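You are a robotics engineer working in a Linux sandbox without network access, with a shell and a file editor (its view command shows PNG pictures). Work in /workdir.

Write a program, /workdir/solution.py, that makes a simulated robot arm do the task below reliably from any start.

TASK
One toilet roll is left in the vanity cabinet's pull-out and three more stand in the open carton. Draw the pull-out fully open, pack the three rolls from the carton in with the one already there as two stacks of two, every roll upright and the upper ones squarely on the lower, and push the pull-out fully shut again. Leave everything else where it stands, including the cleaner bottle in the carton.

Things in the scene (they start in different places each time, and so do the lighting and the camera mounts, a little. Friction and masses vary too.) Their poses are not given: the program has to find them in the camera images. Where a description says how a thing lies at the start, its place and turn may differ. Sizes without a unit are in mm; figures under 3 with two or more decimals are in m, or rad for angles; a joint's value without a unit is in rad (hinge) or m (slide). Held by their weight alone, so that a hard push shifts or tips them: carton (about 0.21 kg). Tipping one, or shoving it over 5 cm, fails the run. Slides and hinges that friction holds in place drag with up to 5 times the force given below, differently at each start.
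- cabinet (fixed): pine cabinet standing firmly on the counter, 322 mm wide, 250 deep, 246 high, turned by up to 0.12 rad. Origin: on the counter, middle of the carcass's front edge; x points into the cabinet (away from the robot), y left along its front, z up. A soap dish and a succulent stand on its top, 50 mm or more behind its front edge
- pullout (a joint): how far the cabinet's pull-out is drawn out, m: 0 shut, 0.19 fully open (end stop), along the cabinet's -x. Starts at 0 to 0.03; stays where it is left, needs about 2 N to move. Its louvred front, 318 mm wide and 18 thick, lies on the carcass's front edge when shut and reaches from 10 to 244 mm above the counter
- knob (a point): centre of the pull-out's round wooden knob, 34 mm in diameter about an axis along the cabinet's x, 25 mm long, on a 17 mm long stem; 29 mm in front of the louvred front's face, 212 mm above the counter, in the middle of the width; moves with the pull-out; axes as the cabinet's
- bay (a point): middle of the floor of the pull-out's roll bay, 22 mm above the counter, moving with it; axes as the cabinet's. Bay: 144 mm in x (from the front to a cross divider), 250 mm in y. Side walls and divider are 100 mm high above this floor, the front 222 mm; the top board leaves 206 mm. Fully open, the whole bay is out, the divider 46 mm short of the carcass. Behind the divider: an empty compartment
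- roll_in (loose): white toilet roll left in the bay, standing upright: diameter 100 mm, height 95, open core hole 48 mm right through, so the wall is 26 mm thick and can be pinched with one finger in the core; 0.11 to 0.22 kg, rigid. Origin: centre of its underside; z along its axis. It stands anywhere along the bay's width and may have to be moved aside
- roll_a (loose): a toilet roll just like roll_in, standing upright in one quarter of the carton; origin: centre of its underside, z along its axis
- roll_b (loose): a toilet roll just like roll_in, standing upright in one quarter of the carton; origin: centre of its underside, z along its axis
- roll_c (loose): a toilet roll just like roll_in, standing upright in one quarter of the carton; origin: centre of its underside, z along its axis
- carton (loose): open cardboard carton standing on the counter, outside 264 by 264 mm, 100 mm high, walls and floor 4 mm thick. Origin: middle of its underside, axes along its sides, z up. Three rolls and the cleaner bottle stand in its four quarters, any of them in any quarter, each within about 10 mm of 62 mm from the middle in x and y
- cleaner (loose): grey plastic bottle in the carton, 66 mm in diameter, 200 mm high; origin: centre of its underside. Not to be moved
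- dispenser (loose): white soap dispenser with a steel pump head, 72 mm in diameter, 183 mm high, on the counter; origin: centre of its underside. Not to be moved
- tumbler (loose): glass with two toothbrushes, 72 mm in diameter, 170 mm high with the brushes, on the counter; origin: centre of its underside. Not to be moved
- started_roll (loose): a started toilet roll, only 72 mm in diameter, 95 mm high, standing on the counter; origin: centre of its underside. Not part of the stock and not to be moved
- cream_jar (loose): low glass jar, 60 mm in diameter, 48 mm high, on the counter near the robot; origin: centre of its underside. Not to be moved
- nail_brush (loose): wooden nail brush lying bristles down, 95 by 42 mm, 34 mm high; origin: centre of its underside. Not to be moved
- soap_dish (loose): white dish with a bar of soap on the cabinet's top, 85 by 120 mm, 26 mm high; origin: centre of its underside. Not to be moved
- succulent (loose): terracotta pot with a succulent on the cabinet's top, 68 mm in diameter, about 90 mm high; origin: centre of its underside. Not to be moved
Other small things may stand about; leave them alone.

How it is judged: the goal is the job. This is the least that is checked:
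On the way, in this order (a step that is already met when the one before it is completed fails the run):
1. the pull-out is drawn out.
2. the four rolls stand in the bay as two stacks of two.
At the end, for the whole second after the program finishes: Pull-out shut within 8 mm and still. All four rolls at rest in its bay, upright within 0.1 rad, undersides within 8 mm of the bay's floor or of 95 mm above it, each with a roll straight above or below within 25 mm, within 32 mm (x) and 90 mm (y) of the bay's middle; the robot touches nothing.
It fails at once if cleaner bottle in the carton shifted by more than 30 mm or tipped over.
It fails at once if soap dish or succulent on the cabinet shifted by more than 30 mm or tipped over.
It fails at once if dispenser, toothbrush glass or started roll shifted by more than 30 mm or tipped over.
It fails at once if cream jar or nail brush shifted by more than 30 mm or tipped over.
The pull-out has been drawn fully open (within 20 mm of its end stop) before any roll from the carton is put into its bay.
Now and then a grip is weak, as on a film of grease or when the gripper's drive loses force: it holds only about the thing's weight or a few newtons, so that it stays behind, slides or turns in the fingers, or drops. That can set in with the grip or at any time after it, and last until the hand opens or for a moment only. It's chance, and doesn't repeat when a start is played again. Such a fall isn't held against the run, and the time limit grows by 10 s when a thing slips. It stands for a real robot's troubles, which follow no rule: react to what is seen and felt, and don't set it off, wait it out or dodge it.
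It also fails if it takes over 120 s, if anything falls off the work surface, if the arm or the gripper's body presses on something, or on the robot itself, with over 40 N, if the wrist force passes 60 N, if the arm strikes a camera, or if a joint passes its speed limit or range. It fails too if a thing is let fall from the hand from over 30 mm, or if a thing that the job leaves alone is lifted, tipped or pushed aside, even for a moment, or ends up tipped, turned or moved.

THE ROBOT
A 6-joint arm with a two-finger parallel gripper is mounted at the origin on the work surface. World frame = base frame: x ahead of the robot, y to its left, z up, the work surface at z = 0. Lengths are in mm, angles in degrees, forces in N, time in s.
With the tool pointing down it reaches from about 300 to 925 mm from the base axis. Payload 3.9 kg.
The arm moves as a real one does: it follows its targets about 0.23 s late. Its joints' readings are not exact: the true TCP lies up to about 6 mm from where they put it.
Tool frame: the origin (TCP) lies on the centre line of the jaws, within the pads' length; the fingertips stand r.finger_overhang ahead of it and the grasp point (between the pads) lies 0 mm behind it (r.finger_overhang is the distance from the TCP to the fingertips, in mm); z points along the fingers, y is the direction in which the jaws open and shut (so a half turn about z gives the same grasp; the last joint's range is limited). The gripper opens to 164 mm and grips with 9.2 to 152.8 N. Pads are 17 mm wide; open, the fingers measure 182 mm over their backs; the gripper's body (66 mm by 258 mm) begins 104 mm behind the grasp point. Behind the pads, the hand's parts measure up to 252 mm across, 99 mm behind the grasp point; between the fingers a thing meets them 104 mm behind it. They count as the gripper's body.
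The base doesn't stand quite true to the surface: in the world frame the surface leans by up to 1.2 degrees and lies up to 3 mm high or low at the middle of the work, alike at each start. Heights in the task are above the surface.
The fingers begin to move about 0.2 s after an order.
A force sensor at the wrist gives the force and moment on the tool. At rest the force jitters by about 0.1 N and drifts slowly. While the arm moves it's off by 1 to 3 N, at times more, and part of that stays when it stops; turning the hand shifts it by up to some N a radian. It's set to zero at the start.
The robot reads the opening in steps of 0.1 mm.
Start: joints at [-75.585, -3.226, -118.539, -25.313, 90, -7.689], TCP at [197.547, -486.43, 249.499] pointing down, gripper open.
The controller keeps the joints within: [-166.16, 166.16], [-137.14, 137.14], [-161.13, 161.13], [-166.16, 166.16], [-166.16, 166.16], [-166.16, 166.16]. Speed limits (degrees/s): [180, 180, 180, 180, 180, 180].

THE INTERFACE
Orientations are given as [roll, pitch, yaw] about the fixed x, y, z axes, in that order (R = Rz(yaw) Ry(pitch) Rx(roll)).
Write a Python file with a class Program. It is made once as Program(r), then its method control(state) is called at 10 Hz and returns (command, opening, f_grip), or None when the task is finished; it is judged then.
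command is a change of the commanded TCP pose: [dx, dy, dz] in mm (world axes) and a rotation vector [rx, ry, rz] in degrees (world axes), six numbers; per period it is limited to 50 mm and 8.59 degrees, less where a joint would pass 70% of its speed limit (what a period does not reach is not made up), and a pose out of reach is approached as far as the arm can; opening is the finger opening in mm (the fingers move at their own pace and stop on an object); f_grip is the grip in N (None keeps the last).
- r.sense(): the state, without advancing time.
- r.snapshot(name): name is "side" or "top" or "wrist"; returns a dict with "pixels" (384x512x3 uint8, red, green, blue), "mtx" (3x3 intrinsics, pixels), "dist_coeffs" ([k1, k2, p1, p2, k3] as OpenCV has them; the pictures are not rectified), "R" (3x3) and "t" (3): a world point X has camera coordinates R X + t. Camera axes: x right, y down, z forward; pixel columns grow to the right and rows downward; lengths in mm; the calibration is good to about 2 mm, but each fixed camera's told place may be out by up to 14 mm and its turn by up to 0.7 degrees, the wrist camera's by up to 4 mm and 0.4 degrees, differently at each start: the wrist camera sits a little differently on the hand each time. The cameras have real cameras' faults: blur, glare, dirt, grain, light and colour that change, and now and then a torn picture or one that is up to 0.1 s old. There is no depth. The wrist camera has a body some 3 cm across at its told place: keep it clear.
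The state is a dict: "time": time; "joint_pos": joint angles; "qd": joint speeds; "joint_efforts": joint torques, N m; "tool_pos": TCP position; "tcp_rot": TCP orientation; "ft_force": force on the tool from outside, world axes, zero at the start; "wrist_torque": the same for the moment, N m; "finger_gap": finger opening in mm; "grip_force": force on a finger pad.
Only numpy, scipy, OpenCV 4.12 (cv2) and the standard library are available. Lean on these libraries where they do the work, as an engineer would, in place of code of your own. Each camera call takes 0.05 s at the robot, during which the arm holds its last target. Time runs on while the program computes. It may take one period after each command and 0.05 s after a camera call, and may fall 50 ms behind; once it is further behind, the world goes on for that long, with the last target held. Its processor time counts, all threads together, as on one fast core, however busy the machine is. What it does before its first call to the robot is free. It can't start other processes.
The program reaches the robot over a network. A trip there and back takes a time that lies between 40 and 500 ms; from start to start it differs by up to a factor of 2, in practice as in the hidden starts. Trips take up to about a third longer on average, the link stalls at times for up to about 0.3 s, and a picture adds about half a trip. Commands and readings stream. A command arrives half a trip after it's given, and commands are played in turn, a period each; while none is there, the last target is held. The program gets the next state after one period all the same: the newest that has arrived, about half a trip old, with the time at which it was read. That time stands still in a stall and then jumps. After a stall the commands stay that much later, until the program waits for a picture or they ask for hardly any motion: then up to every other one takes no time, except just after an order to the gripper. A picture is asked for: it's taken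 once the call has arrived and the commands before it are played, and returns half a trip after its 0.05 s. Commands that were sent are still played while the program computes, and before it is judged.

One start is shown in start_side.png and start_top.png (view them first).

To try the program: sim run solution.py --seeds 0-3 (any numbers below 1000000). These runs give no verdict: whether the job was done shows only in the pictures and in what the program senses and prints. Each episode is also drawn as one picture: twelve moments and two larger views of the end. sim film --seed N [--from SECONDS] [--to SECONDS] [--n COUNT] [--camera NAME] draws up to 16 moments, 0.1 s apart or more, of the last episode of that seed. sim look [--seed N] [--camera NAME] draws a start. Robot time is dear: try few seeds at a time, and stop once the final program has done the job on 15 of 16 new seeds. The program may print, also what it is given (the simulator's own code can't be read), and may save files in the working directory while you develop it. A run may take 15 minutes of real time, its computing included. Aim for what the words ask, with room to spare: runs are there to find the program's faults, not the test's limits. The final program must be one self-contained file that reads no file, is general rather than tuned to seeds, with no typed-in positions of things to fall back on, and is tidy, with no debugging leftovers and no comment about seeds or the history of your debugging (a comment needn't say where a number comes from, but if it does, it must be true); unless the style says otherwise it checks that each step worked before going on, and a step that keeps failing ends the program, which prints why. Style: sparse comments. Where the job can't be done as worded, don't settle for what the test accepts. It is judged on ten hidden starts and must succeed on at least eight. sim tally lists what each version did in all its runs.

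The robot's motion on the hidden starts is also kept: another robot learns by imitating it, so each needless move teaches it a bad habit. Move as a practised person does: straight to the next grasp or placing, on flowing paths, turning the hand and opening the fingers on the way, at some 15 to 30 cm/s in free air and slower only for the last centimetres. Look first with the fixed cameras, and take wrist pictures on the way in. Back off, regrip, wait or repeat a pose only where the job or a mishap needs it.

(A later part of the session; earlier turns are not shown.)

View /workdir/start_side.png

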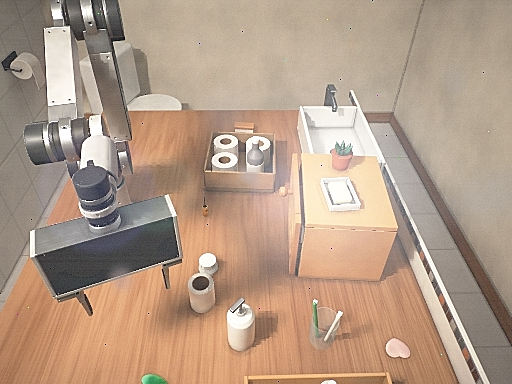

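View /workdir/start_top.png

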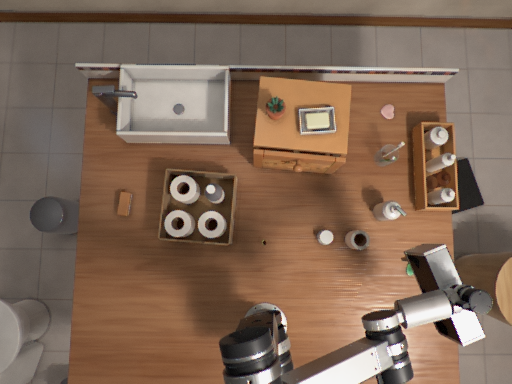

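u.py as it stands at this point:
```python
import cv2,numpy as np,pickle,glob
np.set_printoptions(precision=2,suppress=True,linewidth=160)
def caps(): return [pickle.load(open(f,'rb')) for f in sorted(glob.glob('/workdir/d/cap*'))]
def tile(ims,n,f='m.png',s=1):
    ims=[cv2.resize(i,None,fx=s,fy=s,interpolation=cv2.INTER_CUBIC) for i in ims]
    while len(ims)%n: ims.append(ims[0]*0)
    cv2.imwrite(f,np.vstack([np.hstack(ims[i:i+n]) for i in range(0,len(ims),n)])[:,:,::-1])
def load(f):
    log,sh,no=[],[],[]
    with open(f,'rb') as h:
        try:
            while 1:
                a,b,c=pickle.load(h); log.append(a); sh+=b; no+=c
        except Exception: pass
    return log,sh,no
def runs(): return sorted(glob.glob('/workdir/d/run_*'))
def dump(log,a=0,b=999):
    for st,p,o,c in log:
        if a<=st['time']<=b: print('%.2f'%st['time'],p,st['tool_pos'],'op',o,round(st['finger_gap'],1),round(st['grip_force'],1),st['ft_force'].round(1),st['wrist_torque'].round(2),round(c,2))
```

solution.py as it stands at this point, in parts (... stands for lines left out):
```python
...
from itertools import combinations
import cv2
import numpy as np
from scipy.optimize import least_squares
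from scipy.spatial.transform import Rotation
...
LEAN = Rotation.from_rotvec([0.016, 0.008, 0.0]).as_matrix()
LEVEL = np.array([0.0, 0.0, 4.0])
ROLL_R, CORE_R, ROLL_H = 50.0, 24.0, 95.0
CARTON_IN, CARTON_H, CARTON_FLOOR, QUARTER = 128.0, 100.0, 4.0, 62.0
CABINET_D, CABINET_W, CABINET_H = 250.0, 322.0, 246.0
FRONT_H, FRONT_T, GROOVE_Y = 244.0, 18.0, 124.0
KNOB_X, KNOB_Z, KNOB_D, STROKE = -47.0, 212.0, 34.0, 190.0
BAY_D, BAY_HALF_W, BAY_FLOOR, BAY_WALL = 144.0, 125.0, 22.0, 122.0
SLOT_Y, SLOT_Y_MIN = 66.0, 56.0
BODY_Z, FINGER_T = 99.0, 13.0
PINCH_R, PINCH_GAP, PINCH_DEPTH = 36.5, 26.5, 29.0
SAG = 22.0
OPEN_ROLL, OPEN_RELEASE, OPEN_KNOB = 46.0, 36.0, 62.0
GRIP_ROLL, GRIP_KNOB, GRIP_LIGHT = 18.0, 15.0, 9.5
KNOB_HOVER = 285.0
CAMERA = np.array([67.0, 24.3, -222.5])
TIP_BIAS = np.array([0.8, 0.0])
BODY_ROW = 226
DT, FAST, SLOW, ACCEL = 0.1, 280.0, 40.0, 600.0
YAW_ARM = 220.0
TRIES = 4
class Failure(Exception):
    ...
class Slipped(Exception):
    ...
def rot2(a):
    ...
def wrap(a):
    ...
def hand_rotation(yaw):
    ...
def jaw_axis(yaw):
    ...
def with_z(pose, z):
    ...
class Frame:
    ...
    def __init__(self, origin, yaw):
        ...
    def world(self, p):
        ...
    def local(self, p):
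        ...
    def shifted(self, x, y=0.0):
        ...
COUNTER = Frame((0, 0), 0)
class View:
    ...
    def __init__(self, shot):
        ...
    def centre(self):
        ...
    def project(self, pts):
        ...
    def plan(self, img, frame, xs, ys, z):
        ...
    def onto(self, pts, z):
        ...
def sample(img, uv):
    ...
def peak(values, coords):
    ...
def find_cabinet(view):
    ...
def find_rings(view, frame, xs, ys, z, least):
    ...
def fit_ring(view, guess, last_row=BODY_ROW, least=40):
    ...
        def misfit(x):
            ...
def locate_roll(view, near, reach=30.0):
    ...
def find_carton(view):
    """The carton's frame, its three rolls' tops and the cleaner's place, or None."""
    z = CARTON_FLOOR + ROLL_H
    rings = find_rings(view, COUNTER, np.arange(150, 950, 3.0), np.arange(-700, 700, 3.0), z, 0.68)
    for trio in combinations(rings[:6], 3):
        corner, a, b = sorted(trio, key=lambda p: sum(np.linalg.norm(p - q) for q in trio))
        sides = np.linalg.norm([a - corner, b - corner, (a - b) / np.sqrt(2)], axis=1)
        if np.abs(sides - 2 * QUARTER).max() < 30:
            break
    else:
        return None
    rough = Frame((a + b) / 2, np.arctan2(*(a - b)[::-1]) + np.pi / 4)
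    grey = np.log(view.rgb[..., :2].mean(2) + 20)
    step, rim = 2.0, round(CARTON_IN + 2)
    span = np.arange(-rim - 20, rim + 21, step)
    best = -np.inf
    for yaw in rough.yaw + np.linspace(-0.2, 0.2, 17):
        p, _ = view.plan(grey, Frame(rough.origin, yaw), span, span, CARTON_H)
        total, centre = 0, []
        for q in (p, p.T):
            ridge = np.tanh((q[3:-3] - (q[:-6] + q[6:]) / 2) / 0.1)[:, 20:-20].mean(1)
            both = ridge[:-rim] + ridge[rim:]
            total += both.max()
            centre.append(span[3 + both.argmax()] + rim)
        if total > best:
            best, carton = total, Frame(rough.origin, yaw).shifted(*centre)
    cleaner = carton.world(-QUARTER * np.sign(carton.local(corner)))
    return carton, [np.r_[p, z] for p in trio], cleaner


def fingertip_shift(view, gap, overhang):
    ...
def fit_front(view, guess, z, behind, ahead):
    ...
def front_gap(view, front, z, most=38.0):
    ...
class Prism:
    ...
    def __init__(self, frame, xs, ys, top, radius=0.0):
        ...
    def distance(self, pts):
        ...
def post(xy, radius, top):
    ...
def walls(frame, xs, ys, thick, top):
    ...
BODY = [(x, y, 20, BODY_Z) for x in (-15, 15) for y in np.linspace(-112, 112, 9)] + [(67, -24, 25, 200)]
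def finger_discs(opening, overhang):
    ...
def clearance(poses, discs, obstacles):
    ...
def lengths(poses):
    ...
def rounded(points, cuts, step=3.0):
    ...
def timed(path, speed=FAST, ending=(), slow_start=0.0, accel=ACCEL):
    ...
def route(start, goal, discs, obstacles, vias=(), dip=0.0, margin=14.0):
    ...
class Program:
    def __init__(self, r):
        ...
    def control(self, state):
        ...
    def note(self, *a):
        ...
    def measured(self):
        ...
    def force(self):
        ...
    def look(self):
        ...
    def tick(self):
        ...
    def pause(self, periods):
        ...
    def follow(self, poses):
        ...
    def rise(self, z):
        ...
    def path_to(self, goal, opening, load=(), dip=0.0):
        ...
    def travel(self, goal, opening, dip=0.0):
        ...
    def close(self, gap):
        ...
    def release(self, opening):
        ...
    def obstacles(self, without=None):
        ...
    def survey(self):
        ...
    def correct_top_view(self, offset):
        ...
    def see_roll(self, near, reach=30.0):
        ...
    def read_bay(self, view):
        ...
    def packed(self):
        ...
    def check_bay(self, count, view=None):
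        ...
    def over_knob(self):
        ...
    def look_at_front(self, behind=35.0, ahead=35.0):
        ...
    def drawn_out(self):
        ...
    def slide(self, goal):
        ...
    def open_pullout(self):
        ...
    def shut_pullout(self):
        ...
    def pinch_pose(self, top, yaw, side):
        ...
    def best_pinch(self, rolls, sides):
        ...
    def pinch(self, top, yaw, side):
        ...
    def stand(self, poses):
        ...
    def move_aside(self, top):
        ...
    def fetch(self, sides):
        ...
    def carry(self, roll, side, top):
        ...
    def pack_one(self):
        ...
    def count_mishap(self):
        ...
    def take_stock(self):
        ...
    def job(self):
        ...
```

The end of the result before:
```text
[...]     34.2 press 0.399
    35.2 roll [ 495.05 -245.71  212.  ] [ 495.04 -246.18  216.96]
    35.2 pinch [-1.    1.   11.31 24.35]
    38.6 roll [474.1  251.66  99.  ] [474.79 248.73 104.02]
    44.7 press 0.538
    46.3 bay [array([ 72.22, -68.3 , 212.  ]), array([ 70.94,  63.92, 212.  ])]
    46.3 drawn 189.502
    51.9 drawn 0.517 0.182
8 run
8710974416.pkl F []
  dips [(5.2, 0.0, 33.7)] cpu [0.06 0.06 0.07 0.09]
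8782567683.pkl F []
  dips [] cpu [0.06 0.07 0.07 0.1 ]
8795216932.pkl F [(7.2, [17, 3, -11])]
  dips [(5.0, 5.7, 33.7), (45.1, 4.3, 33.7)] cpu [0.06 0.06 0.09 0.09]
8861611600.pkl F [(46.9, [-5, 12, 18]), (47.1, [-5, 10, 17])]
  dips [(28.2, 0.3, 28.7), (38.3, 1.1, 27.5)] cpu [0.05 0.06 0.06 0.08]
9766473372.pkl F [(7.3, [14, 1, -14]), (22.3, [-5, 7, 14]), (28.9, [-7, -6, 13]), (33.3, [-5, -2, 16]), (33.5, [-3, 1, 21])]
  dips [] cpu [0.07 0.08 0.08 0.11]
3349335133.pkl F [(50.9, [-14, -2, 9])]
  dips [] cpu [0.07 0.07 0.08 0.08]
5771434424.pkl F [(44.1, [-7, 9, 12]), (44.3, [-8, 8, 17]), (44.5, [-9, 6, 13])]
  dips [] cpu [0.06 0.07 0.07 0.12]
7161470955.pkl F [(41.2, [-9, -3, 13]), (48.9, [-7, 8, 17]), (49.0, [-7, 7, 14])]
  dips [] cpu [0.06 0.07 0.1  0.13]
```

```bash
cd /workdir; python3 -c "
from u import *
log,sh,no=load('d/run_1799218878782567683.pkl'); dump(log,18.7,21.8); print(); dump(log,23.2,25.2)
print(); log,sh,no=load('d/run_1799218939766473372.pkl'); dump(log,17.8,22.6); print(); dump(log,28.5,29.6);dump(log,32.5,33.6)
"
```

```text
18.70 [513.5  359.99  70.    -0.06] [517.2  357.15 139.46] op 46.0 46.0 0.0 [ 0.5  0.3 -0.2] [-0.02  0.01  0.01] 0.0
18.79 [513.5  359.99  70.    -0.06] [516.12 357.79 122.62] op 0.0 46.0 0.0 [ 0.9 -0.2 -0.5] [-0.04  0.    0.03] 0.0
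18.89 [513.5  359.99  70.    -0.06] [515.26 358.16 106.04] op 0.0 46.0 0.0 [-0.7 -0.  -0.8] [-0.02 -0.01  0.  ] 0.0
18.99 [513.5  359.99  70.    -0.06] [514.67 358.31  93.18] op 0.0 46.0 0.0 [-0.1 -0.1 -1.6] [-0.03  0.    0.03] 0.0
19.10 [513.5  359.99  70.    -0.06] [514.36 358.4   84.47] op 0.0 46.0 0.0 [-0.1 -0.7 -1.1] [-0.04 -0.    0.03] 0.0
19.18 [513.5  359.99  70.    -0.06] [514.32 358.47  80.62] op 0.0 46.0 0.0 [-0.5  0.1 -0.6] [-0.02  0.02  0.03] 0.0
19.30 [513.5  359.99  70.    -0.06] [514.26 358.51  77.98] op 0.0 44.3 0.0 [ 0.1 -0.5 -0.1] [-0.01 -0.02 -0.  ] 0.0
19.38 [513.5  359.99  70.    -0.06] [514.3  358.56  77.24] op 0.0 34.6 0.0 [ 0.2 -0.5  0. ] [-0.02 -0.03  0.01] 0.0
19.50 [513.5  359.99  72.97  -0.06] [514.44 358.56  76.93] op 0.0 25.4 20.3 [-2.  -3.3  5. ] [-0.71  0.56 -0.  ] 0.03
19.60 [513.5  359.99  81.77  -0.06] [514.41 358.61  76.88] op 0.0 25.4 20.4 [-3.5 -4.4  7.6] [-1.    0.96 -0.01] 0.0
19.70 [513.5  359.99  96.45  -0.06] [514.34 358.6   76.61] op 0.0 25.1 15.1 [ 0.3 -0.4  1.4] [ 0.1  -0.06 -0.02] 0.0
19.79 [513.5  359.99 117.02  -0.06] [514.36 358.62  76.52] op 0.0 25.1 15.0 [ 0.5 -0.   1.6] [ 0.16 -0.09 -0.03] 0.0
19.90 [513.5  359.99 143.2   -0.06] [514.32 358.61  76.48] op 0.0 25.1 15.0 [ 0.8 -0.   1.2] [ 0.2  -0.16 -0.03] 0.0
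19.99 [513.5  359.99 170.7   -0.06] [513.51 358.16  76.8 ] op 0.0 25.1 15.0 [ 0.8 -0.6 -1.1] [ 0.06 -0.13 -0.02] 0.0
20.10 [513.5  359.95 193.97  -0.06] [512.63 357.73  81.35] op 0.0 25.2 15.0 [-1.  -1.2 -2.9] [-0.11  0.    0.01] 0.0
20.19 [513.57 355.67 210.95  -0.06] [513.21 358.    90.9 ] op 0.0 25.2 15.0 [ 0.3 -1.2 -2.1] [-0.08 -0.02  0.02] 0.0
20.30 [513.78 343.41 223.78  -0.06] [513.59 358.22 107.39] op 0.0 25.0 14.9 [-0.3  0.2 -3.2] [-0.04 -0.    0.01] 0.0
20.40 [513.78 343.41 223.78  -0.06] [514.13 358.37 128.09] op 46.0 14.4 0.0 [ 0.7 -0.4 -1. ] [-0.04 -0.    0.02] 0.0
20.49 [513.78 343.41 223.78  -0.06] [514.81 358.38 150.23] op 46.0 2.0 0.0 [ 0.7 -0.1  0.3] [-0.04 -0.04 -0.  ] 0.0
20.60 [513.78 343.41 223.78  -0.06] [515.34 357.86 176.37] op 46.0 0.5 0.0 [0.2 0.4 0.9] [-0.01 -0.01  0.02] 0.0
20.68 [513.78 343.41 223.78  -0.06] [515.45 356.16 192.46] op 46.0 0.5 0.0 [-0.5 -0.9  0.4] [ 0.07 -0.    0.01] 0.0
20.79 [513.78 343.41 223.78  -0.06] [515.57 349.42 212.6 ] op 46.0 0.5 0.0 [-0.5 -1.5  0.8] [-0.1  -0.    0.01] 0.0
20.88 [513.78 343.41 223.78  -0.06] [515.57 345.16 221.22] op 46.0 0.5 0.0 [ 0.4 -1.7  1.6] [-0.11 -0.    0.02] 0.0
21.00 [513.78 343.41 223.78  -0.06] [515.33 341.6  226.51] op 46.0 13.1 0.0 [-0.1 -1.1  0.6] [-0.08  0.    0.02] 0.0
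21.10 [513.84 346.27 223.56  -0.06] [515.33 340.37 228.08] op 46.0 27.6 0.0 [ 0.3 -0.7  0.5] [-0.05 -0.02  0.  ] 0.01
21.20 [513.96 353.43 220.22  -0.05] [515.43 339.79 228.77] op 46.0 41.6 0.0 [ 0.4 -1.   0.4] [-0.06 -0.03  0.03] 0.0
21.29 [514.06 358.83 210.06  -0.04] [515.49 339.62 229.14] op 46.0 45.4 0.0 [ 0.5 -0.8  0.2] [-0.05 -0.02  0.01] 0.0
21.39 [514.07 359.88 201.93  -0.04] [515.52 339.49 229.34] op 46.0 46.0 0.0 [ 0.6 -0.6  0.3] [-0.04 -0.03  0.01] 0.0
21.50 [514.08 359.96 199.    -0.04] [515.66 339.54 229.6 ] op 46.0 46.0 0.0 [ 0.1 -0.5  0. ] [-0.03 -0.01 -0.  ] 0.0
21.60 [514.08 359.96 199.    -0.04] [516.04 340.6  230.05] op 46.0 46.0 0.0 [ 0.1 -1.5  1.3] [-0.13 -0.04  0.02] 0.0
21.70 [514.01 359.92 196.13  -0.04] [516.04 344.53 228.1 ] op 46.0 46.0 0.0 [-0.1 -1.2  1. ] [-0.07 -0.02  0.  ] 0.03

23.26 [512.65 359.07  70.    -0.04] [514.25 357.12 122.09] op 0.0 46.0 0.0 [-1.6 -0.3 -0.3] [-0.02  0.    0.02] 0.0
23.35 [512.65 359.07  70.    -0.04] [513.79 357.21 106.76] op 0.0 46.0 0.0 [-0.3 -0.7 -0.4] [-0.01 -0.01  0.02] 0.0
23.46 [512.65 359.07  70.    -0.04] [513.35 357.21  92.72] op 0.0 46.0 0.0 [ 0.  -0.1 -1.2] [-0.02 -0.01  0.02] 0.0
23.54 [512.65 359.07  70.    -0.04] [513.18 357.27  85.67] op 0.0 46.0 0.0 [-0.9 -0.1 -1.7] [-0.06 -0.01  0.01] 0.0
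23.66 [512.65 359.07  70.    -0.04] [513.3  357.48  80.18] op 0.0 46.0 0.0 [-0.6 -0.6 -1.2] [-0.04 -0.01  0.03] 0.0
23.74 [512.65 359.07  70.    -0.04] [513.34 357.54  78.27] op 0.0 45.8 0.0 [-0.6 -0.8 -0.6] [-0.04  0.01  0.02] 0.0
23.86 [512.65 359.07  70.    -0.04] [513.36 357.61  77.11] op 0.0 33.4 0.0 [-0.2 -0.9 -0.2] [-0.07  0.    0.03] 0.0
23.95 [512.65 359.07  72.97  -0.04] [513.54 357.6   76.88] op 0.0 25.3 15.9 [-1.  -2.2  2.3] [-0.35  0.18 -0.03] 0.04
24.04 [512.65 359.07  81.78  -0.04] [513.63 357.55  76.82] op 0.0 25.3 16.1 [-2.8 -3.6  6.2] [-0.78  0.73 -0.04] 0.0
24.15 [512.65 359.07  96.47  -0.04] [513.6  357.56  76.67] op 0.0 25.2 11.2 [ 0.9 -1.9  0.4] [-0.15 -0.28 -0.02] 0.0
24.26 [512.65 359.07 117.05  -0.04] [513.57 357.56  76.5 ] op 0.0 25.3 10.0 [ 1.  -1.2  0.8] [-0.06 -0.31 -0.03] 0.0
24.36 [512.65 359.07 143.24  -0.04] [513.55 357.55  76.44] op 0.0 25.3 10.0 [ 0.9 -1.   0.6] [-0.02 -0.29 -0.04] 0.0
24.46 [512.65 359.07 170.75  -0.04] [512.67 357.07  76.89] op 0.0 25.3 10.0 [ 0.4 -0.  -1.7] [ 0.08 -0.11  0.  ] 0.0
24.56 [512.65 359.04 194.02  -0.04] [511.91 356.69  81.36] op 0.0 25.3 10.0 [-0.  -0.5 -2.9] [-0.02 -0.05 -0.01] 0.0
24.65 [512.74 354.64 211.19  -0.04] [512.43 356.92  90.87] op 0.0 25.3 10.0 [ 0.7 -0.6 -2.5] [-0.13 -0.02  0.02] 0.0
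24.76 [512.98 342.03 224.09  -0.04] [512.76 357.14 107.37] op 0.0 25.2 10.0 [ 0.1 -0.2 -3. ] [-0.11 -0.01  0.01] 0.0
24.86 [512.98 342.03 224.09  -0.04] [513.27 357.31 128.  ] op 46.0 13.6 0.0 [-0.1 -1.3 -0.9] [-0.03 -0.01  0.  ] 0.0
24.95 [512.98 342.03 224.09  -0.04] [513.93 357.3  150.13] op 46.0 1.9 0.0 [0.9 0.  0.9] [-0.02 -0.03  0.01] 0.0
25.06 [512.98 342.03 224.09  -0.04] [514.48 356.77 176.3 ] op 46.0 0.5 0.0 [-0.1  0.7 -0. ] [ 0.02 -0.02  0.01] 0.0
25.15 [512.98 342.03 224.09  -0.04] [514.59 354.4  195.72] op 46.0 0.5 0.0 [ 0.  -0.9  0.9] [0.06 0.02 0.03] 0.0

17.80 [408.31 278.68  70.    -0.25] [408.97 276.98  81.96] op 0.0 46.0 0.0 [-0.5  0.2 -0.9] [-0.01 -0.02  0.  ] 0.0
17.90 [408.31 278.68  70.    -0.25] [408.98 277.09  78.54] op 0.0 46.0 0.0 [-0.5  0.1 -0.7] [-0.01 -0.01  0.01] 0.0
17.99 [408.31 278.68  70.    -0.25] [409.02 277.14  77.12] op 0.0 41.9 0.0 [-0.2  0.2 -0.2] [ 0. -0. -0.] 0.0
18.09 [408.31 278.68  70.    -0.25] [409.04 277.19  76.42] op 0.0 28.7 0.0 [-0.2  0.1 -0.2] [ 0.01 -0.02 -0.01] 0.0
18.20 [408.31 278.68  72.98  -0.25] [409.16 277.46  76.36] op 0.0 25.8 16.5 [-3.1 -0.3  5.9] [-0.11  0.79 -0.05] 0.07
18.30 [408.31 278.68  81.83  -0.25] [409.19 277.53  76.33] op 0.0 25.8 16.4 [-3.8 -0.6  7.5] [-0.21  0.97 -0.03] 0.0
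18.40 [408.31 278.68  96.61  -0.25] [409.25 277.55  76.34] op 0.0 25.8 16.4 [-4.  -0.8  7.9] [-0.24  1.03 -0.02] 0.0
18.50 [408.31 278.68 117.29  -0.25] [409.27 277.57  76.37] op 0.0 25.8 16.4 [-4.1 -0.8  7.9] [-0.25  1.05 -0.03] 0.0
18.61 [408.31 278.68 143.61  -0.25] [408.97 277.4   76.4 ] op 0.0 25.8 16.9 [ 1.4  0.7 -0.8] [ 0.15 -0.35  0.  ] 0.0
18.69 [408.31 278.68 171.17  -0.25] [407.55 276.71  77.54] op 0.0 25.8 16.8 [-0.3 -0.2 -3.6] [ 0.03  0.03 -0.01] 0.0
18.80 [408.34 278.64 194.4   -0.25] [407.78 276.85  85.11] op 0.0 25.8 16.8 [-0.2 -0.2 -2.9] [ 0.06 -0.05 -0.  ] 0.0
18.91 [410.89 275.02 211.31  -0.24] [408.15 276.99  98.56] op 0.0 25.8 16.8 [-0.3  1.5 -3. ] [ 0.05 -0.03  0.01] 0.0
19.01 [417.99 264.93 224.05  -0.24] [408.63 277.04 116.45] op 0.0 25.8 16.8 [-1.4  0.5 -3.1] [ 0.06 -0.03  0.02] 0.0
19.10 [429.3  248.89 232.63  -0.22] [409.37 277.03 137.04] op 0.0 25.8 16.8 [-0.5  0.5 -2.6] [ 0.07 -0.04  0.01] 0.0
19.20 [444.12 227.84 237.27  -0.21] [410.13 276.92 161.53] op 0.0 25.8 16.8 [-2.  -0.3 -1.3] [ 0.07 -0.03 -0.01] 0.0
19.31 [459.95 205.38 238.49  -0.19] [411.07 275.67 186.26] op 0.0 25.8 16.8 [-0.2  1.1  0.4] [ 0.15  0.02 -0.  ] 0.0
19.41 [475.79 182.88 238.5   -0.17] [413.65 271.54 205.16] op 0.0 25.8 16.8 [-1.3  1.4 -0.4] [ 0.21  0.07 -0.02] 0.0
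19.50 [491.61 160.38 238.5   -0.15] [418.75 263.75 218.6 ] op 0.0 25.8 16.8 [-0.8  1.8 -1.3] [0.2  0.08 0.  ] 0.0
19.60 [506.26 137.11 238.5   -0.13] [427.99 250.53 229.33] op 0.0 25.8 16.8 [-2.1  0.5 -0.9] [0.18 0.07 0.  ] 0.0
19.71 [518.68 112.6  238.5   -0.12] [441.46 231.44 236.4 ] op 0.0 25.8 16.8 [-0.9  0.2 -2. ] [0.09 0.07 0.  ] 0.0
19.79 [528.67  87.   238.5   -0.1 ] [453.47 214.73 239.63] op 0.0 25.8 16.8 [ 0.1  1.5 -0.9] [ 0.11 -0.    0.  ] 0.0
19.91 [536.1   60.55 238.5   -0.08] [471.14 189.76 241.15] op 0.0 25.8 16.8 [-0.5  0.3 -1.6] [ 0.07 -0.03  0.  ] 0.0
20.00 [540.9   33.49 238.5   -0.06] [485.18 169.43 241.33] op 0.0 25.8 16.8 [-0.3  0.  -1.8] [ 0.07 -0.06  0.01] 0.0
20.10 [543.17   6.09 238.5   -0.04] [499.63 146.44 241.02] op 0.0 25.8 16.8 [ 0.6  1.  -3.3] [ 0.08 -0.08 -0.  ] 0.0
20.20 [543.76 -21.41 238.5   -0.02] [512.47 122.48 240.43] op 0.0 25.8 16.8 [ 1.1  0.5 -1.8] [ 0.07 -0.08  0.01] 0.0
20.30 [544.28 -48.92 238.5   -0.01] [523.47  97.46 239.94] op 0.0 25.8 16.8 [ 0.2  1.  -2.7] [ 0.08 -0.1   0.01] 0.0
20.40 [544.81 -76.43 238.5    0.01] [532.22  71.52 239.48] op 0.0 25.8 16.8 [ 0.5  1.9 -1.6] [ 0.08 -0.11  0.01] 0.0
20.50 [ 545.33 -103.92  237.99    0.03] [538.43  44.82 238.97] op 0.0 25.8 16.8 [ 1.4 -0.1 -1.8] [ 0.07 -0.11  0.  ] 0.0
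20.61 [ 545.84 -130.86  234.64    0.05] [542.51  15.43 238.41] op 0.0 25.8 16.8 [ 1.4  0.7 -3.1] [ 0.04 -0.09 -0.  ] 0.0
20.70 [ 546.25 -152.36  227.65    0.06] [544.45  -9.63 238.04] op 0.0 25.8 16.8 [ 0.6  0.7 -2. ] [ 0.05 -0.05 -0.  ] 0.0
20.80 [ 546.54 -167.78  216.02    0.07] [545.75 -37.04 237.61] op 0.0 25.8 16.8 [-0.3  1.  -2.5] [ 0.05 -0.04  0.  ] 0.0
20.91 [ 546.68 -174.82  200.66    0.08] [546.68 -66.74 237.02] op 0.0 25.8 16.8 [ 0.1  0.7 -1.4] [ 0.04 -0.03 -0.01] 0.0
21.01 [ 546.69 -175.5   179.67    0.08] [547.46 -94.02 235.72] op 0.0 25.8 16.8 [ 0.3 -2.1 -2.3] [ 0.   -0.04 -0.  ] 0.0
21.09 [ 546.69 -175.5   159.28    0.08] [ 547.92 -115.73  233.13] op 0.0 25.8 16.8 [-0.5 -0.8 -0.9] [-0.05 -0.04 -0.  ] 0.0
21.20 [ 546.69 -175.5   142.35    0.08] [ 548.32 -140.43  226.66] op 0.0 25.8 16.8 [-0.2 -0.8 -1.9] [-0.09  0.01 -0.  ] 0.0
21.30 [ 546.69 -175.5   125.48    0.08] [ 549.36 -158.15  217.92] op 0.0 25.8 16.8 [-0.1 -1.9 -1.2] [-0.15 -0.05  0.01] 0.0
21.40 [ 546.69 -175.5   109.04    0.08] [ 549.57 -169.02  204.12] op 0.0 25.8 16.8 [-0.9 -1.3 -0.6] [-0.13 -0.04  0.  ] 0.0
21.51 [ 546.69 -175.5    97.31    0.08] [ 549.46 -174.46  184.82] op 0.0 26.0 9.9 [-1.6 -0.7 -2.6] [-0.05 -0.03 -0.  ] 0.0
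21.61 [ 546.69 -175.5    91.48    0.08] [ 549.25 -176.38  166.16] op 0.0 26.0 9.9 [-0.9  0.2 -2.9] [ 0.01 -0.02 -0.01] 0.0
21.71 [ 546.69 -175.5    89.99    0.08] [ 549.1  -177.02  148.33] op 0.0 26.0 9.9 [-0.5 -0.3 -2.1] [ 0.03 -0.02  0.  ] 0.0
21.81 [ 546.69 -175.5    88.5     0.08] [ 548.98 -177.12  131.16] op 0.0 26.0 9.9 [-0.5  0.7 -0.8] [ 0.03 -0.03  0.01] 0.0
21.91 [ 546.69 -175.5    88.5     0.08] [ 548.66 -176.97  115.42] op 0.0 26.0 9.9 [-0.2  0.6 -2.4] [ 0.04 -0.04 -0.01] 0.0
21.99 [ 546.69 -175.5    88.5     0.08] [ 548.34 -176.78  104.85] op 36.0 26.0 9.9 [-0.7  0.3 -2. ] [ 0.04 -0.02  0.  ] 0.0
22.11 [ 546.69 -175.5    88.5     0.08] [ 547.99 -176.65   95.09] op 36.0 26.0 9.9 [-0.1  0.1 -2.8] [ 0.04 -0.02 -0.  ] 0.0
22.19 [ 546.69 -175.5    88.5     0.08] [ 547.97 -176.66   91.22] op 36.0 26.0 9.9 [-0.6  0.4 -2.1] [ 0.06 -0.03 -0.  ] 0.0
22.30 [ 546.69 -175.5    88.5     0.08] [ 548.44 -176.98   89.  ] op 36.0 25.3 10.0 [-5.   6.6 13.9] [1.78 1.04 0.  ] 0.0
22.40 [ 546.69 -175.5    88.5     0.08] [ 549.62 -176.88   88.93] op 36.0 25.3 10.0 [-3.9  7.4 17. ] [ 2.09  0.88 -0.  ] 0.0
22.50 [ 546.69 -175.5    91.34    0.08] [ 548.65 -177.35   87.64] op 36.0 30.5 0.0 [-0.6  0.5 -0.9] [-0.04  0.03 -0.  ] 0.0

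28.55 [365.49 320.87  70.     0.08] [366.23 319.35  77.41] op 0.0 28.7 0.0 [-0.3  0.1 -0.4] [ 0.   -0.02 -0.  ] 0.0
28.67 [365.49 320.87  72.96   0.08] [366.25 319.49  77.32] op 0.0 25.2 16.0 [-5.7 -5.  10.9] [-1.47  1.45  0.04] 0.05
28.75 [365.49 320.87  81.67   0.08] [366.29 319.47  77.31] op 0.0 25.2 16.0 [-6.7 -5.7 12.3] [-1.64  1.7   0.04] 0.0
28.87 [365.49 320.87  96.23   0.08] [366.29 319.48  77.32] op 0.0 25.2 16.0 [-7.2 -6.1 13.1] [-1.73  1.84  0.02] 0.0
28.98 [365.49 320.87 116.61   0.08] [366.28 319.48  77.32] op 0.0 25.2 16.1 [-7.3 -6.  13.4] [-1.75  1.89  0.02] 0.0
29.07 [365.49 320.87 142.6    0.08] [365.95 319.26  77.41] op 0.0 25.2 16.4 [ 0.1  0.8 -1.8] [ 0.13 -0.13 -0.04] 0.0
29.16 [365.49 320.87 170.19   0.08] [364.88 318.6   78.92] op 0.0 25.2 16.3 [-0.3 -0.4 -3.9] [-0.11  0.03  0.01] 0.0
29.27 [365.49 320.87 197.77   0.08] [365.15 318.78  87.66] op 0.0 25.2 16.3 [-0.6 -0.6 -3.1] [-0.07 -0.05  0.  ] 0.0
29.38 [365.49 320.87 225.3    0.08] [365.43 318.94 100.48] op 0.0 25.2 16.3 [ 0.1 -0.1 -2.9] [-0.07 -0.02 -0.  ] 0.0
29.48 [365.49 320.87 249.28   0.08] [365.89 319.1  118.61] op 0.0 25.2 16.3 [ 0.3 -0.9 -3.5] [-0.07 -0.01  0.01] 0.0
29.57 [366.19 319.95 267.87   0.08] [366.56 319.19 139.27] op 0.0 25.2 16.3 [-0.1 -0.6 -3.6] [-0.06 -0.02  0.01] 0.0
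32.57 [ 554.79 -248.43  192.14    0.08] [ 557.91 -240.43  273.18] op 0.0 25.4 9.9 [-1.3 -1.  -0.7] [-0.28 -0.06 -0.  ] 0.0
32.67 [ 554.79 -248.43  186.46    0.08] [ 557.88 -247.57  256.57] op 0.0 25.4 9.9 [-0.1 -0.2 -2.4] [-0.2  -0.05  0.  ] 0.0
32.77 [ 554.79 -248.43  184.98    0.08] [ 557.85 -250.33  240.35] op 0.0 25.4 9.9 [ 0.2 -0.5 -2.5] [-0.14 -0.02  0.01] 0.0
32.88 [ 554.79 -248.43  183.5     0.08] [ 557.77 -251.29  223.86] op 0.0 25.4 9.9 [ 1.  -0.  -2.5] [-0.11 -0.06  0.01] 0.0
32.97 [ 554.79 -248.43  183.5     0.08] [ 557.55 -251.46  209.72] op 0.0 25.4 9.9 [-0.2  0.1 -1.9] [-0.09 -0.04 -0.01] 0.0
33.08 [ 554.79 -248.43  183.5     0.08] [ 557.19 -251.32  196.4 ] op 36.0 25.4 9.9 [-0.3  0.1 -3.9] [-0.11 -0.03 -0.  ] 0.0
33.16 [ 554.79 -248.43  183.5     0.08] [ 556.98 -251.28  189.62] op 36.0 25.4 9.9 [-0.4 -0.7 -2.9] [-0.09 -0.04  0.01] 0.0
33.27 [ 554.79 -248.43  183.5     0.08] [ 557.63 -253.22  186.18] op 36.0 25.3 10.1 [-5.2 -2.2 16.3] [-0.33  1.22 -0.01] 0.0
33.38 [ 554.79 -248.43  183.5     0.08] [ 559.1  -253.62  185.89] op 36.0 25.3 10.3 [-3.1  1.3 21.6] [0.4  0.73 0.04] 0.0
33.48 [ 554.79 -248.43  183.5     0.08] [ 559.23 -253.71  185.19] op 36.0 25.3 10.3 [-3.3  0.8 20.9] [0.4  0.66 0.07] 0.0
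33.58 [ 554.79 -248.43  186.34    0.08] [ 557.48 -252.53  182.  ] op 36.0 31.2 0.0 [-0.9  1.2 -2. ] [0.03 0.04 0.01] 0.0
```

```bash
cd /workdir; python3 -c "
from u import *
L=[l[0] for f in runs() for l in load(f)[0]]
r=np.array([np.hypot(*s['tool_pos'][:2]) for s in L]); z=np.array([s['tool_pos'][2] for s in L]); J=np.array([s['joint_pos'] for s in L])
print(J.min(0),J.max(0))
for lo in (330,350,370,400,450):
    m=np.flatnonzero((r>lo)&(r<lo+20)&(abs(z-212)<8))
    if len(m): i=m[r[m].argmin()]; print(r[i],z[i],J[i])
"
mkdir -p looks; for s in $(seq 100 159); do f=$(sim look --seed $s --camera top | awk '{print $2}'); mv $f looks/$s.png; done
cat > t7.py <<'E'
from u import *; from solution import *
c=dict(caps()[0]['top'][0]); ims=[]
for f in sorted(glob.glob('looks/*')):
    c['pixels']=cv2.imread(f)[:,:,::-1].copy(); v=View(c); cab=find_cabinet(v); k=find_carton(v)
    n=[len(find_rings(v,COUNTER,np.arange(150,950,3.),np.arange(-700,700,3.),99,t)) for t in (.68,.85)]
    if cab is None or k is None: print(f,'FAIL',cab,k); continue
    e=np.abs(np.abs([k[0].local(p[:2]) for p in k[1]])-62).max()
    print(f,cab.origin,round(np.linalg.norm(cab.world([-237,0]))),n,round(e,1))
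    im=c['pixels'].copy()
    for fr,P,z in ((cab,[[0,-161],[0,161],[250,161],[250,-161]],246),(k[0],[[-130,-130],[-130,130],[130,130],[130,-130]],100)):
        cv2.polylines(im,[(v.project(np.c_[fr.world(P),[z]*4])*16).astype(np.int32)],True,(0,0,255),1,cv2.LINE_AA,4)
    cv2.circle(im,tuple(v.project([*k[2],200]).round().astype(int).tolist()),2,(255,0,0),-1)
    ims.append(im[55:285,130:390])
tile(ims,8)
E
python3 t7.py
```

View /workdir/m.png

```text
[ -75.59  -32.12 -148.92  -66.24   89.93  -44.52] [ 41.18  32.8  -91.04  -7.17  91.44  83.76]
354.19071652400197 213.91982814077224 [ -24.86  -28.4  -140.56  -21.33   90.66  -26.12]
373.8952419142097 211.9100796705937 [ -23.35  -24.5  -139.45  -24.36   90.62  -24.9 ]
400.01288344001557 207.35840767153545 [ -39.86  -19.03 -137.3   -27.39   90.43  -44.45]
450.7543284280455 208.5158829361602 [ -25.71  -10.72 -131.76  -30.27   90.68  -20.39]
looks/100.png [661.36 -84.57] 430 [3, 3] 12.0
looks/101.png [710. -92.] 482 [3, 3] 7.4
looks/102.png [616.43 -61.93] 384 [3, 3] 8.5
looks/103.png [ 611.17 -179.16] 423 [3, 3] 10.1
looks/104.png [ 636.66 -170.53] 427 [3, 3] 7.4
looks/105.png [ 572.44 -220.88] 398 [3, 3] 7.4
looks/106.png [ 682. -144.] 468 [3, 3] 9.5
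looks/107.png [ 618.91 -260.38] 469 [3, 3] 7.1
looks/108.png [643.25 -87.99] 413 [3, 3] 9.5
looks/109.png [622.31 -46.31] 387 [3, 3] 13.5
looks/110.png [ 626. -144.] 415 [3, 3] 6.3
looks/111.png [ 577.24 -131.11] 367 [3, 3] 7.8
looks/112.png [578.31 -42.29] 344 [3, 3] 8.0
looks/113.png [ 638. -236.] 465 [3, 3] 10.7
looks/114.png [ 610.33 -174.3 ] 415 [3, 3] 4.5
looks/115.png [ 632.92 -201.59] 453 [3, 3] 9.5
looks/116.png [ 569.62 -165.55] 387 [3, 3] 8.5
looks/117.png [ 687.21 -135.53] 467 [3, 3] 10.3
looks/118.png [649.06 -97.58] 421 [3, 3] 4.7
looks/119.png [ 665.32 -165.36] 452 [3, 3] 10.3
looks/120.png [ 667.85 -117.75] 450 [3, 3] 8.8
looks/121.png [623.42 -57.93] 392 [3, 3] 12.3
looks/122.png [ 605.91 -159.5 ] 398 [3, 3] 6.9
looks/123.png [ 578.11 -207.45] 391 [3, 3] 12.4
looks/124.png [ 641.28 -147.12] 435 [3, 3] 9.0
looks/125.png [ 601.91 -239.4 ] 430 [3, 3] 9.6
looks/126.png [ 607.71 -141.92] 407 [3, 3] 11.7
looks/127.png [ 626.74 -226.13] 460 [3, 3] 17.3
looks/128.png [596.03 -77.43] 366 [3, 3] 9.6
looks/129.png [ 557.55 -122.83] 354 [3, 3] 9.1
looks/130.png [ 640.07 -117.15] 417 [3, 3] 6.1
looks/131.png [ 579.75 -136.68] 362 [3, 3] 12.0
looks/132.png [582.22 -88.2 ] 364 [3, 3] 7.2
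looks/133.png [ 582.14 -167.  ] 386 [3, 3] 20.3
looks/134.png [ 584.35 -129.94] 375 [3, 3] 5.3
looks/135.png [ 662.23 -124.39] 451 [3, 3] 6.1
looks/136.png [687.7  -91.72] 459 [3, 3] 8.5
looks/137.png [ 605.33 -294.46] 475 [3, 3] 11.3
looks/138.png [625.6  -79.83] 403 [3, 3] 11.6
looks/139.png [610.69 -95.73] 381 [3, 3] 17.6
looks/140.png [ 658.1 -157.3] 444 [3, 3] 12.1
looks/141.png [ 588.79 -172.15] 385 [3, 3] 11.2
looks/142.png [ 684.11 -102.1 ] 466 [3, 3] 17.3
looks/143.png [ 601.93 -241.2 ] 444 [3, 3] 6.1
looks/144.png [ 627.1  -185.65] 423 [3, 3] 8.1
looks/145.png [ 665.68 -109.74] 439 [3, 3] 6.5
looks/146.png [ 630.48 -148.71] 417 [3, 3] 17.2
looks/147.png [ 659.21 -209.08] 474 [3, 3] 8.4
looks/148.png [ 593.34 -149.52] 391 [3, 3] 6.7
looks/149.png [ 568.84 -115.31] 353 [3, 3] 7.8
looks/150.png [ 643.64 -136.16] 424 [3, 3] 11.0
looks/151.png [ 574. -260.] 426 [3, 3] 16.6
looks/152.png [ 602. -284.] 462 [3, 3] 9.7
looks/153.png [ 647.07 -102.77] 426 [3, 3] 7.3
looks/154.png [648.23 -95.31] 419 [3, 2] 7.6
looks/155.png [630. -48.] 396 [3, 3] 12.6
looks/156.png [ 605.59 -239.77] 428 [3, 3] 7.0
looks/157.png [ 586.53 -109.22] 361 [3, 3] 2.7
looks/158.png [ 570. -208.] 393 [3, 3] 6.7
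looks/159.png [665.04 -98.38] 437 [3, 3] 10.3
```

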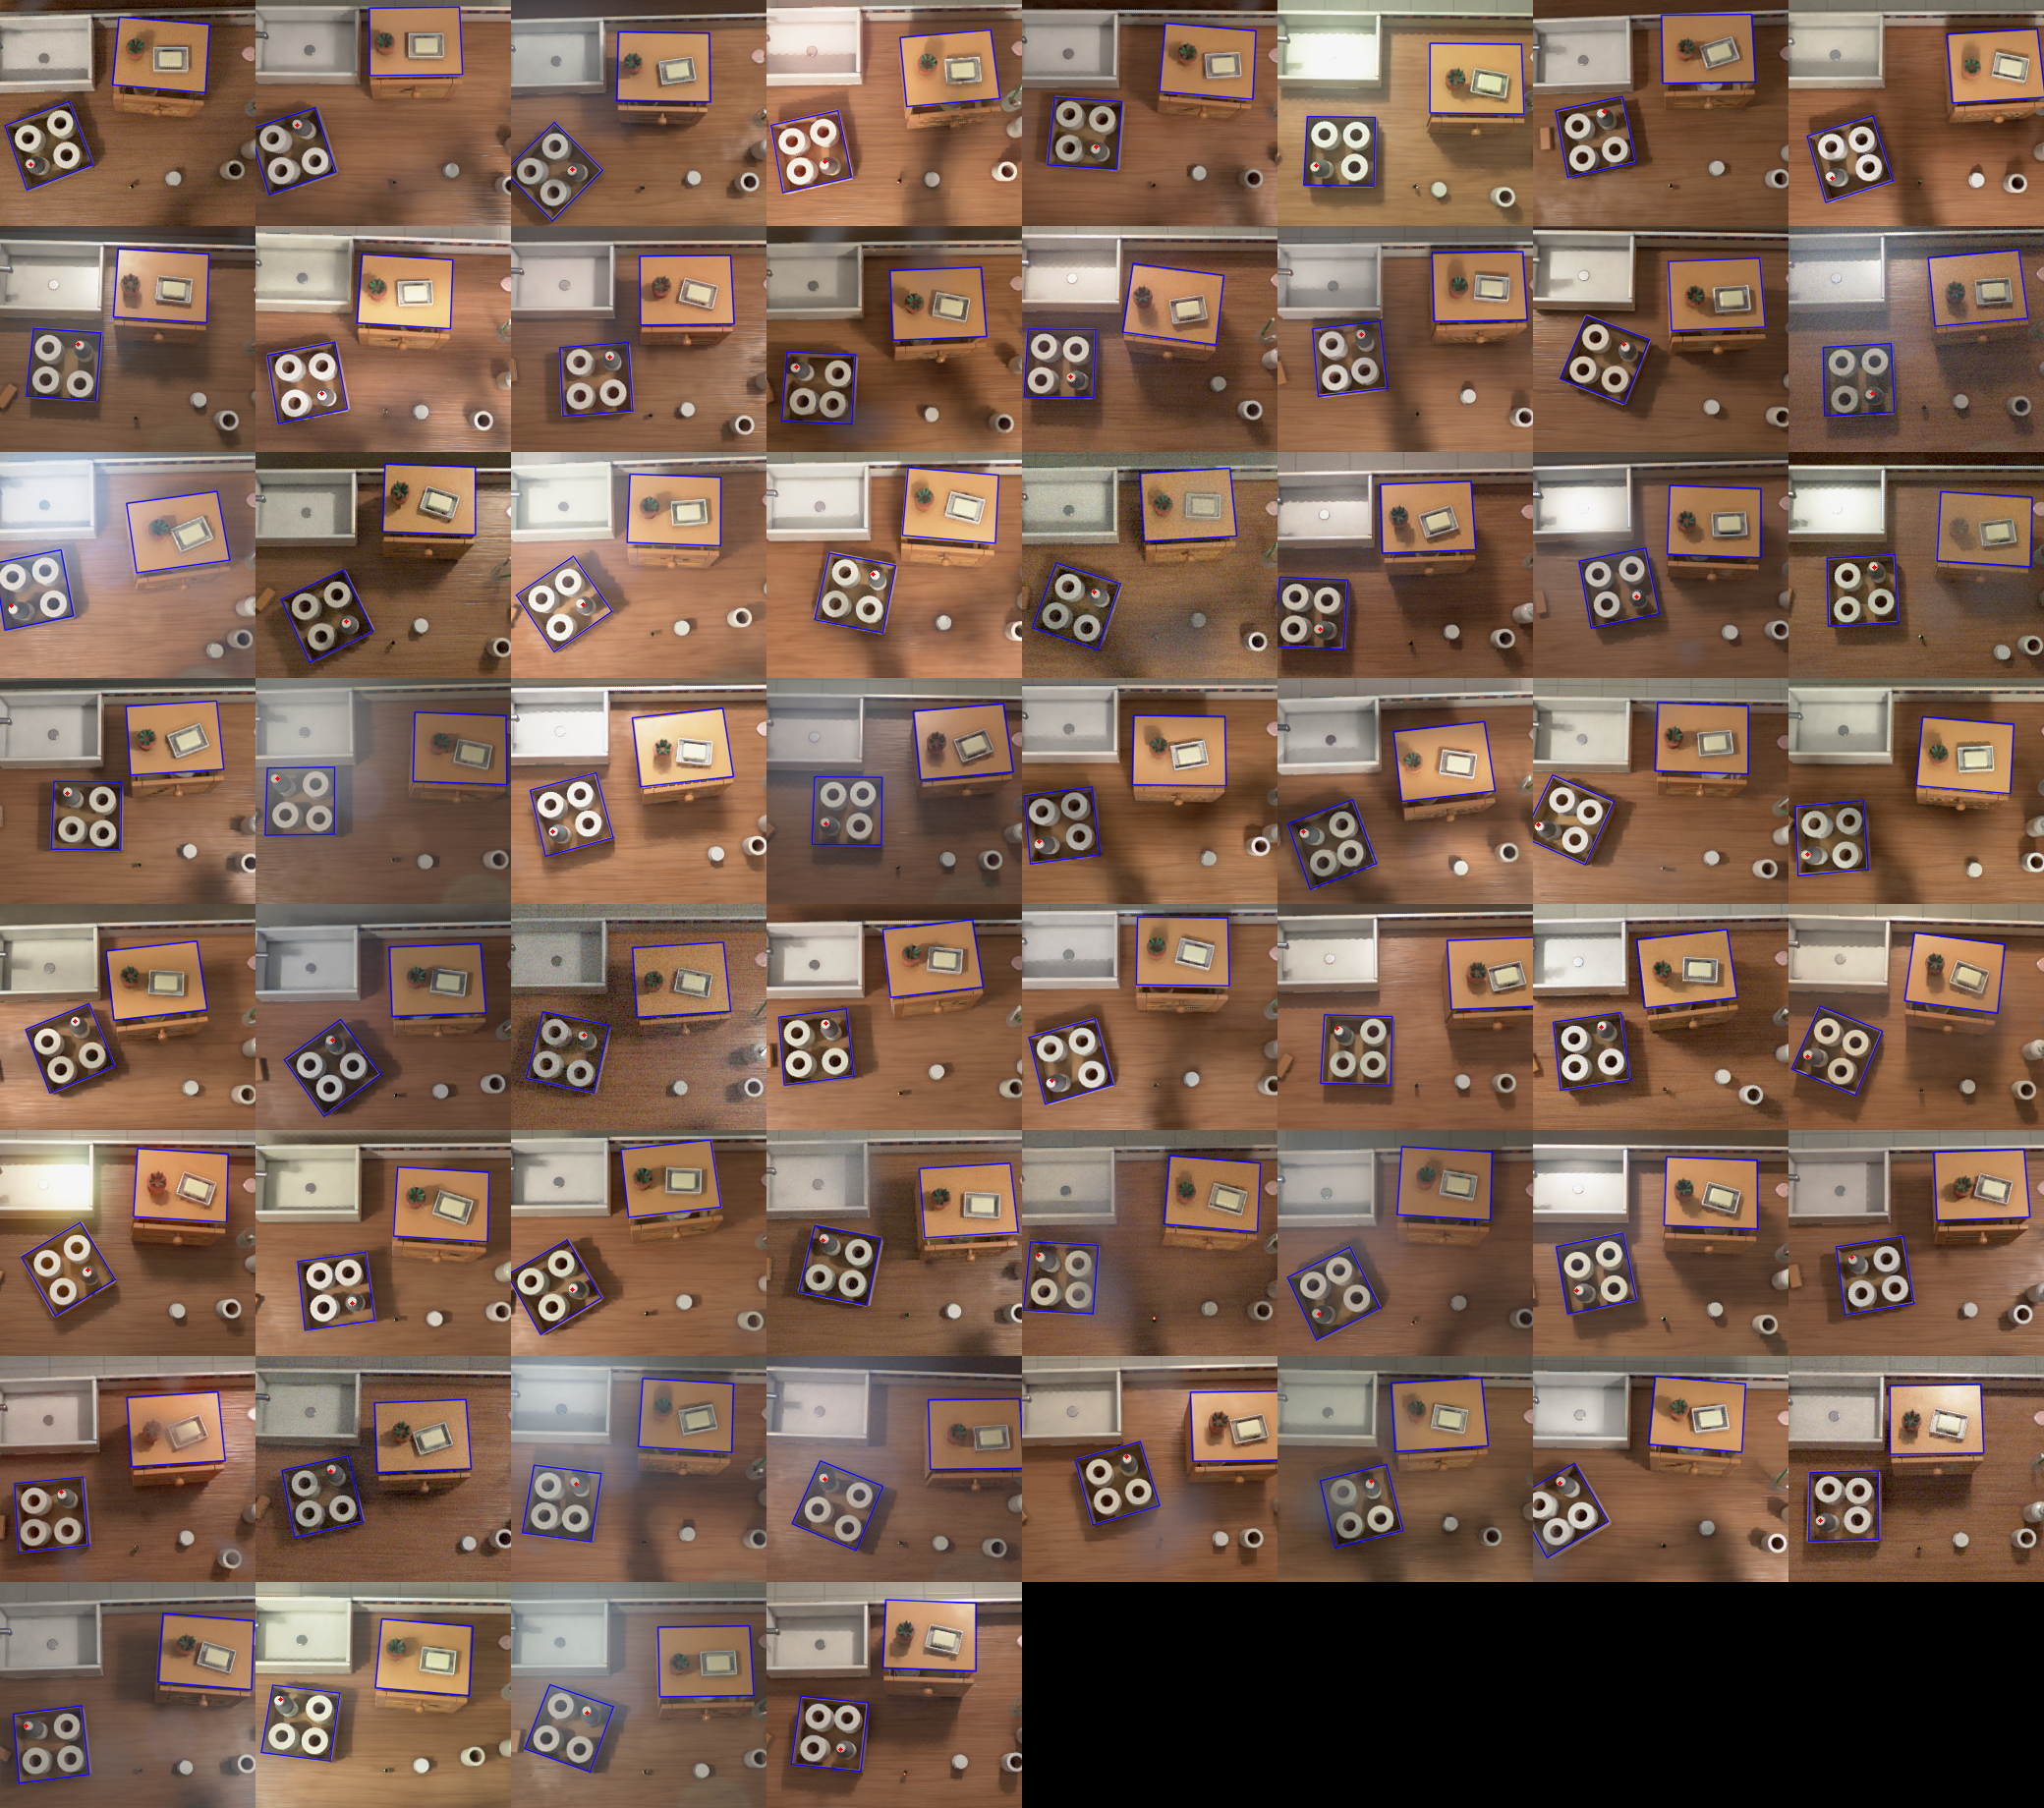

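```bash
cd /workdir; cp solution.py s0.py; cat > t8.py <<'E'
from u import *; import re
src=open('s0.py').read()
c=dict(caps()[0]['top'][0]); I=[cv2.imread(f)[:,:,::-1].copy() for f in sorted(glob.glob('looks/*'))]
old="np.tanh((q[3:-3] - (q[:-6] + q[6:]) / 2) / 0.1)"
for name,new,grey in [('old',old,None),('min',"np.tanh((q[3:-3] - np.maximum(q[:-6], q[6:])) / 0.1)",None),('min.05',"np.tanh((q[3:-3] - np.maximum(q[:-6], q[6:])) / 0.05)",None),('minclip',"np.tanh(np.maximum(q[3:-3] - np.maximum(q[:-6], q[6:]), 0) / 0.1)",None),('minclipG',"np.tanh(np.maximum(q[3:-3] - np.maximum(q[:-6], q[6:]), 0) / 0.1)","np.log(np.maximum(view.rgb[..., 1] - 0.5 * view.rgb[..., 2], 0) + 15)")]:
    g={}; s=src.replace(old,new)
    if grey: s=s.replace("np.log(view.rgb[..., :2].mean(2) + 20)",grey)
    exec(s,g); E=[]
    for im in I:
        c['pixels']=im; k=g['find_carton'](g['View'](c)); E.append(np.abs(np.abs([k[0].local(p[:2]) for p in k[1]])-62).max())
    print(name,np.mean(E).round(1),np.sort(E)[-10:].round())
E
python3 t8.py
```

```text
old 9.6 [12. 12. 13. 13. 17. 17. 17. 17. 18. 20.]
min 9.7 [13. 13. 13. 14. 16. 17. 17. 17. 17. 20.]
min.05 9.7 [13. 13. 13. 14. 16. 17. 17. 17. 17. 20.]
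minclip 9.8 [12. 12. 13. 14. 16. 17. 17. 17. 17. 20.]
minclipG 9.7 [12. 13. 13. 16. 16. 17. 17. 17. 17. 20.]
```

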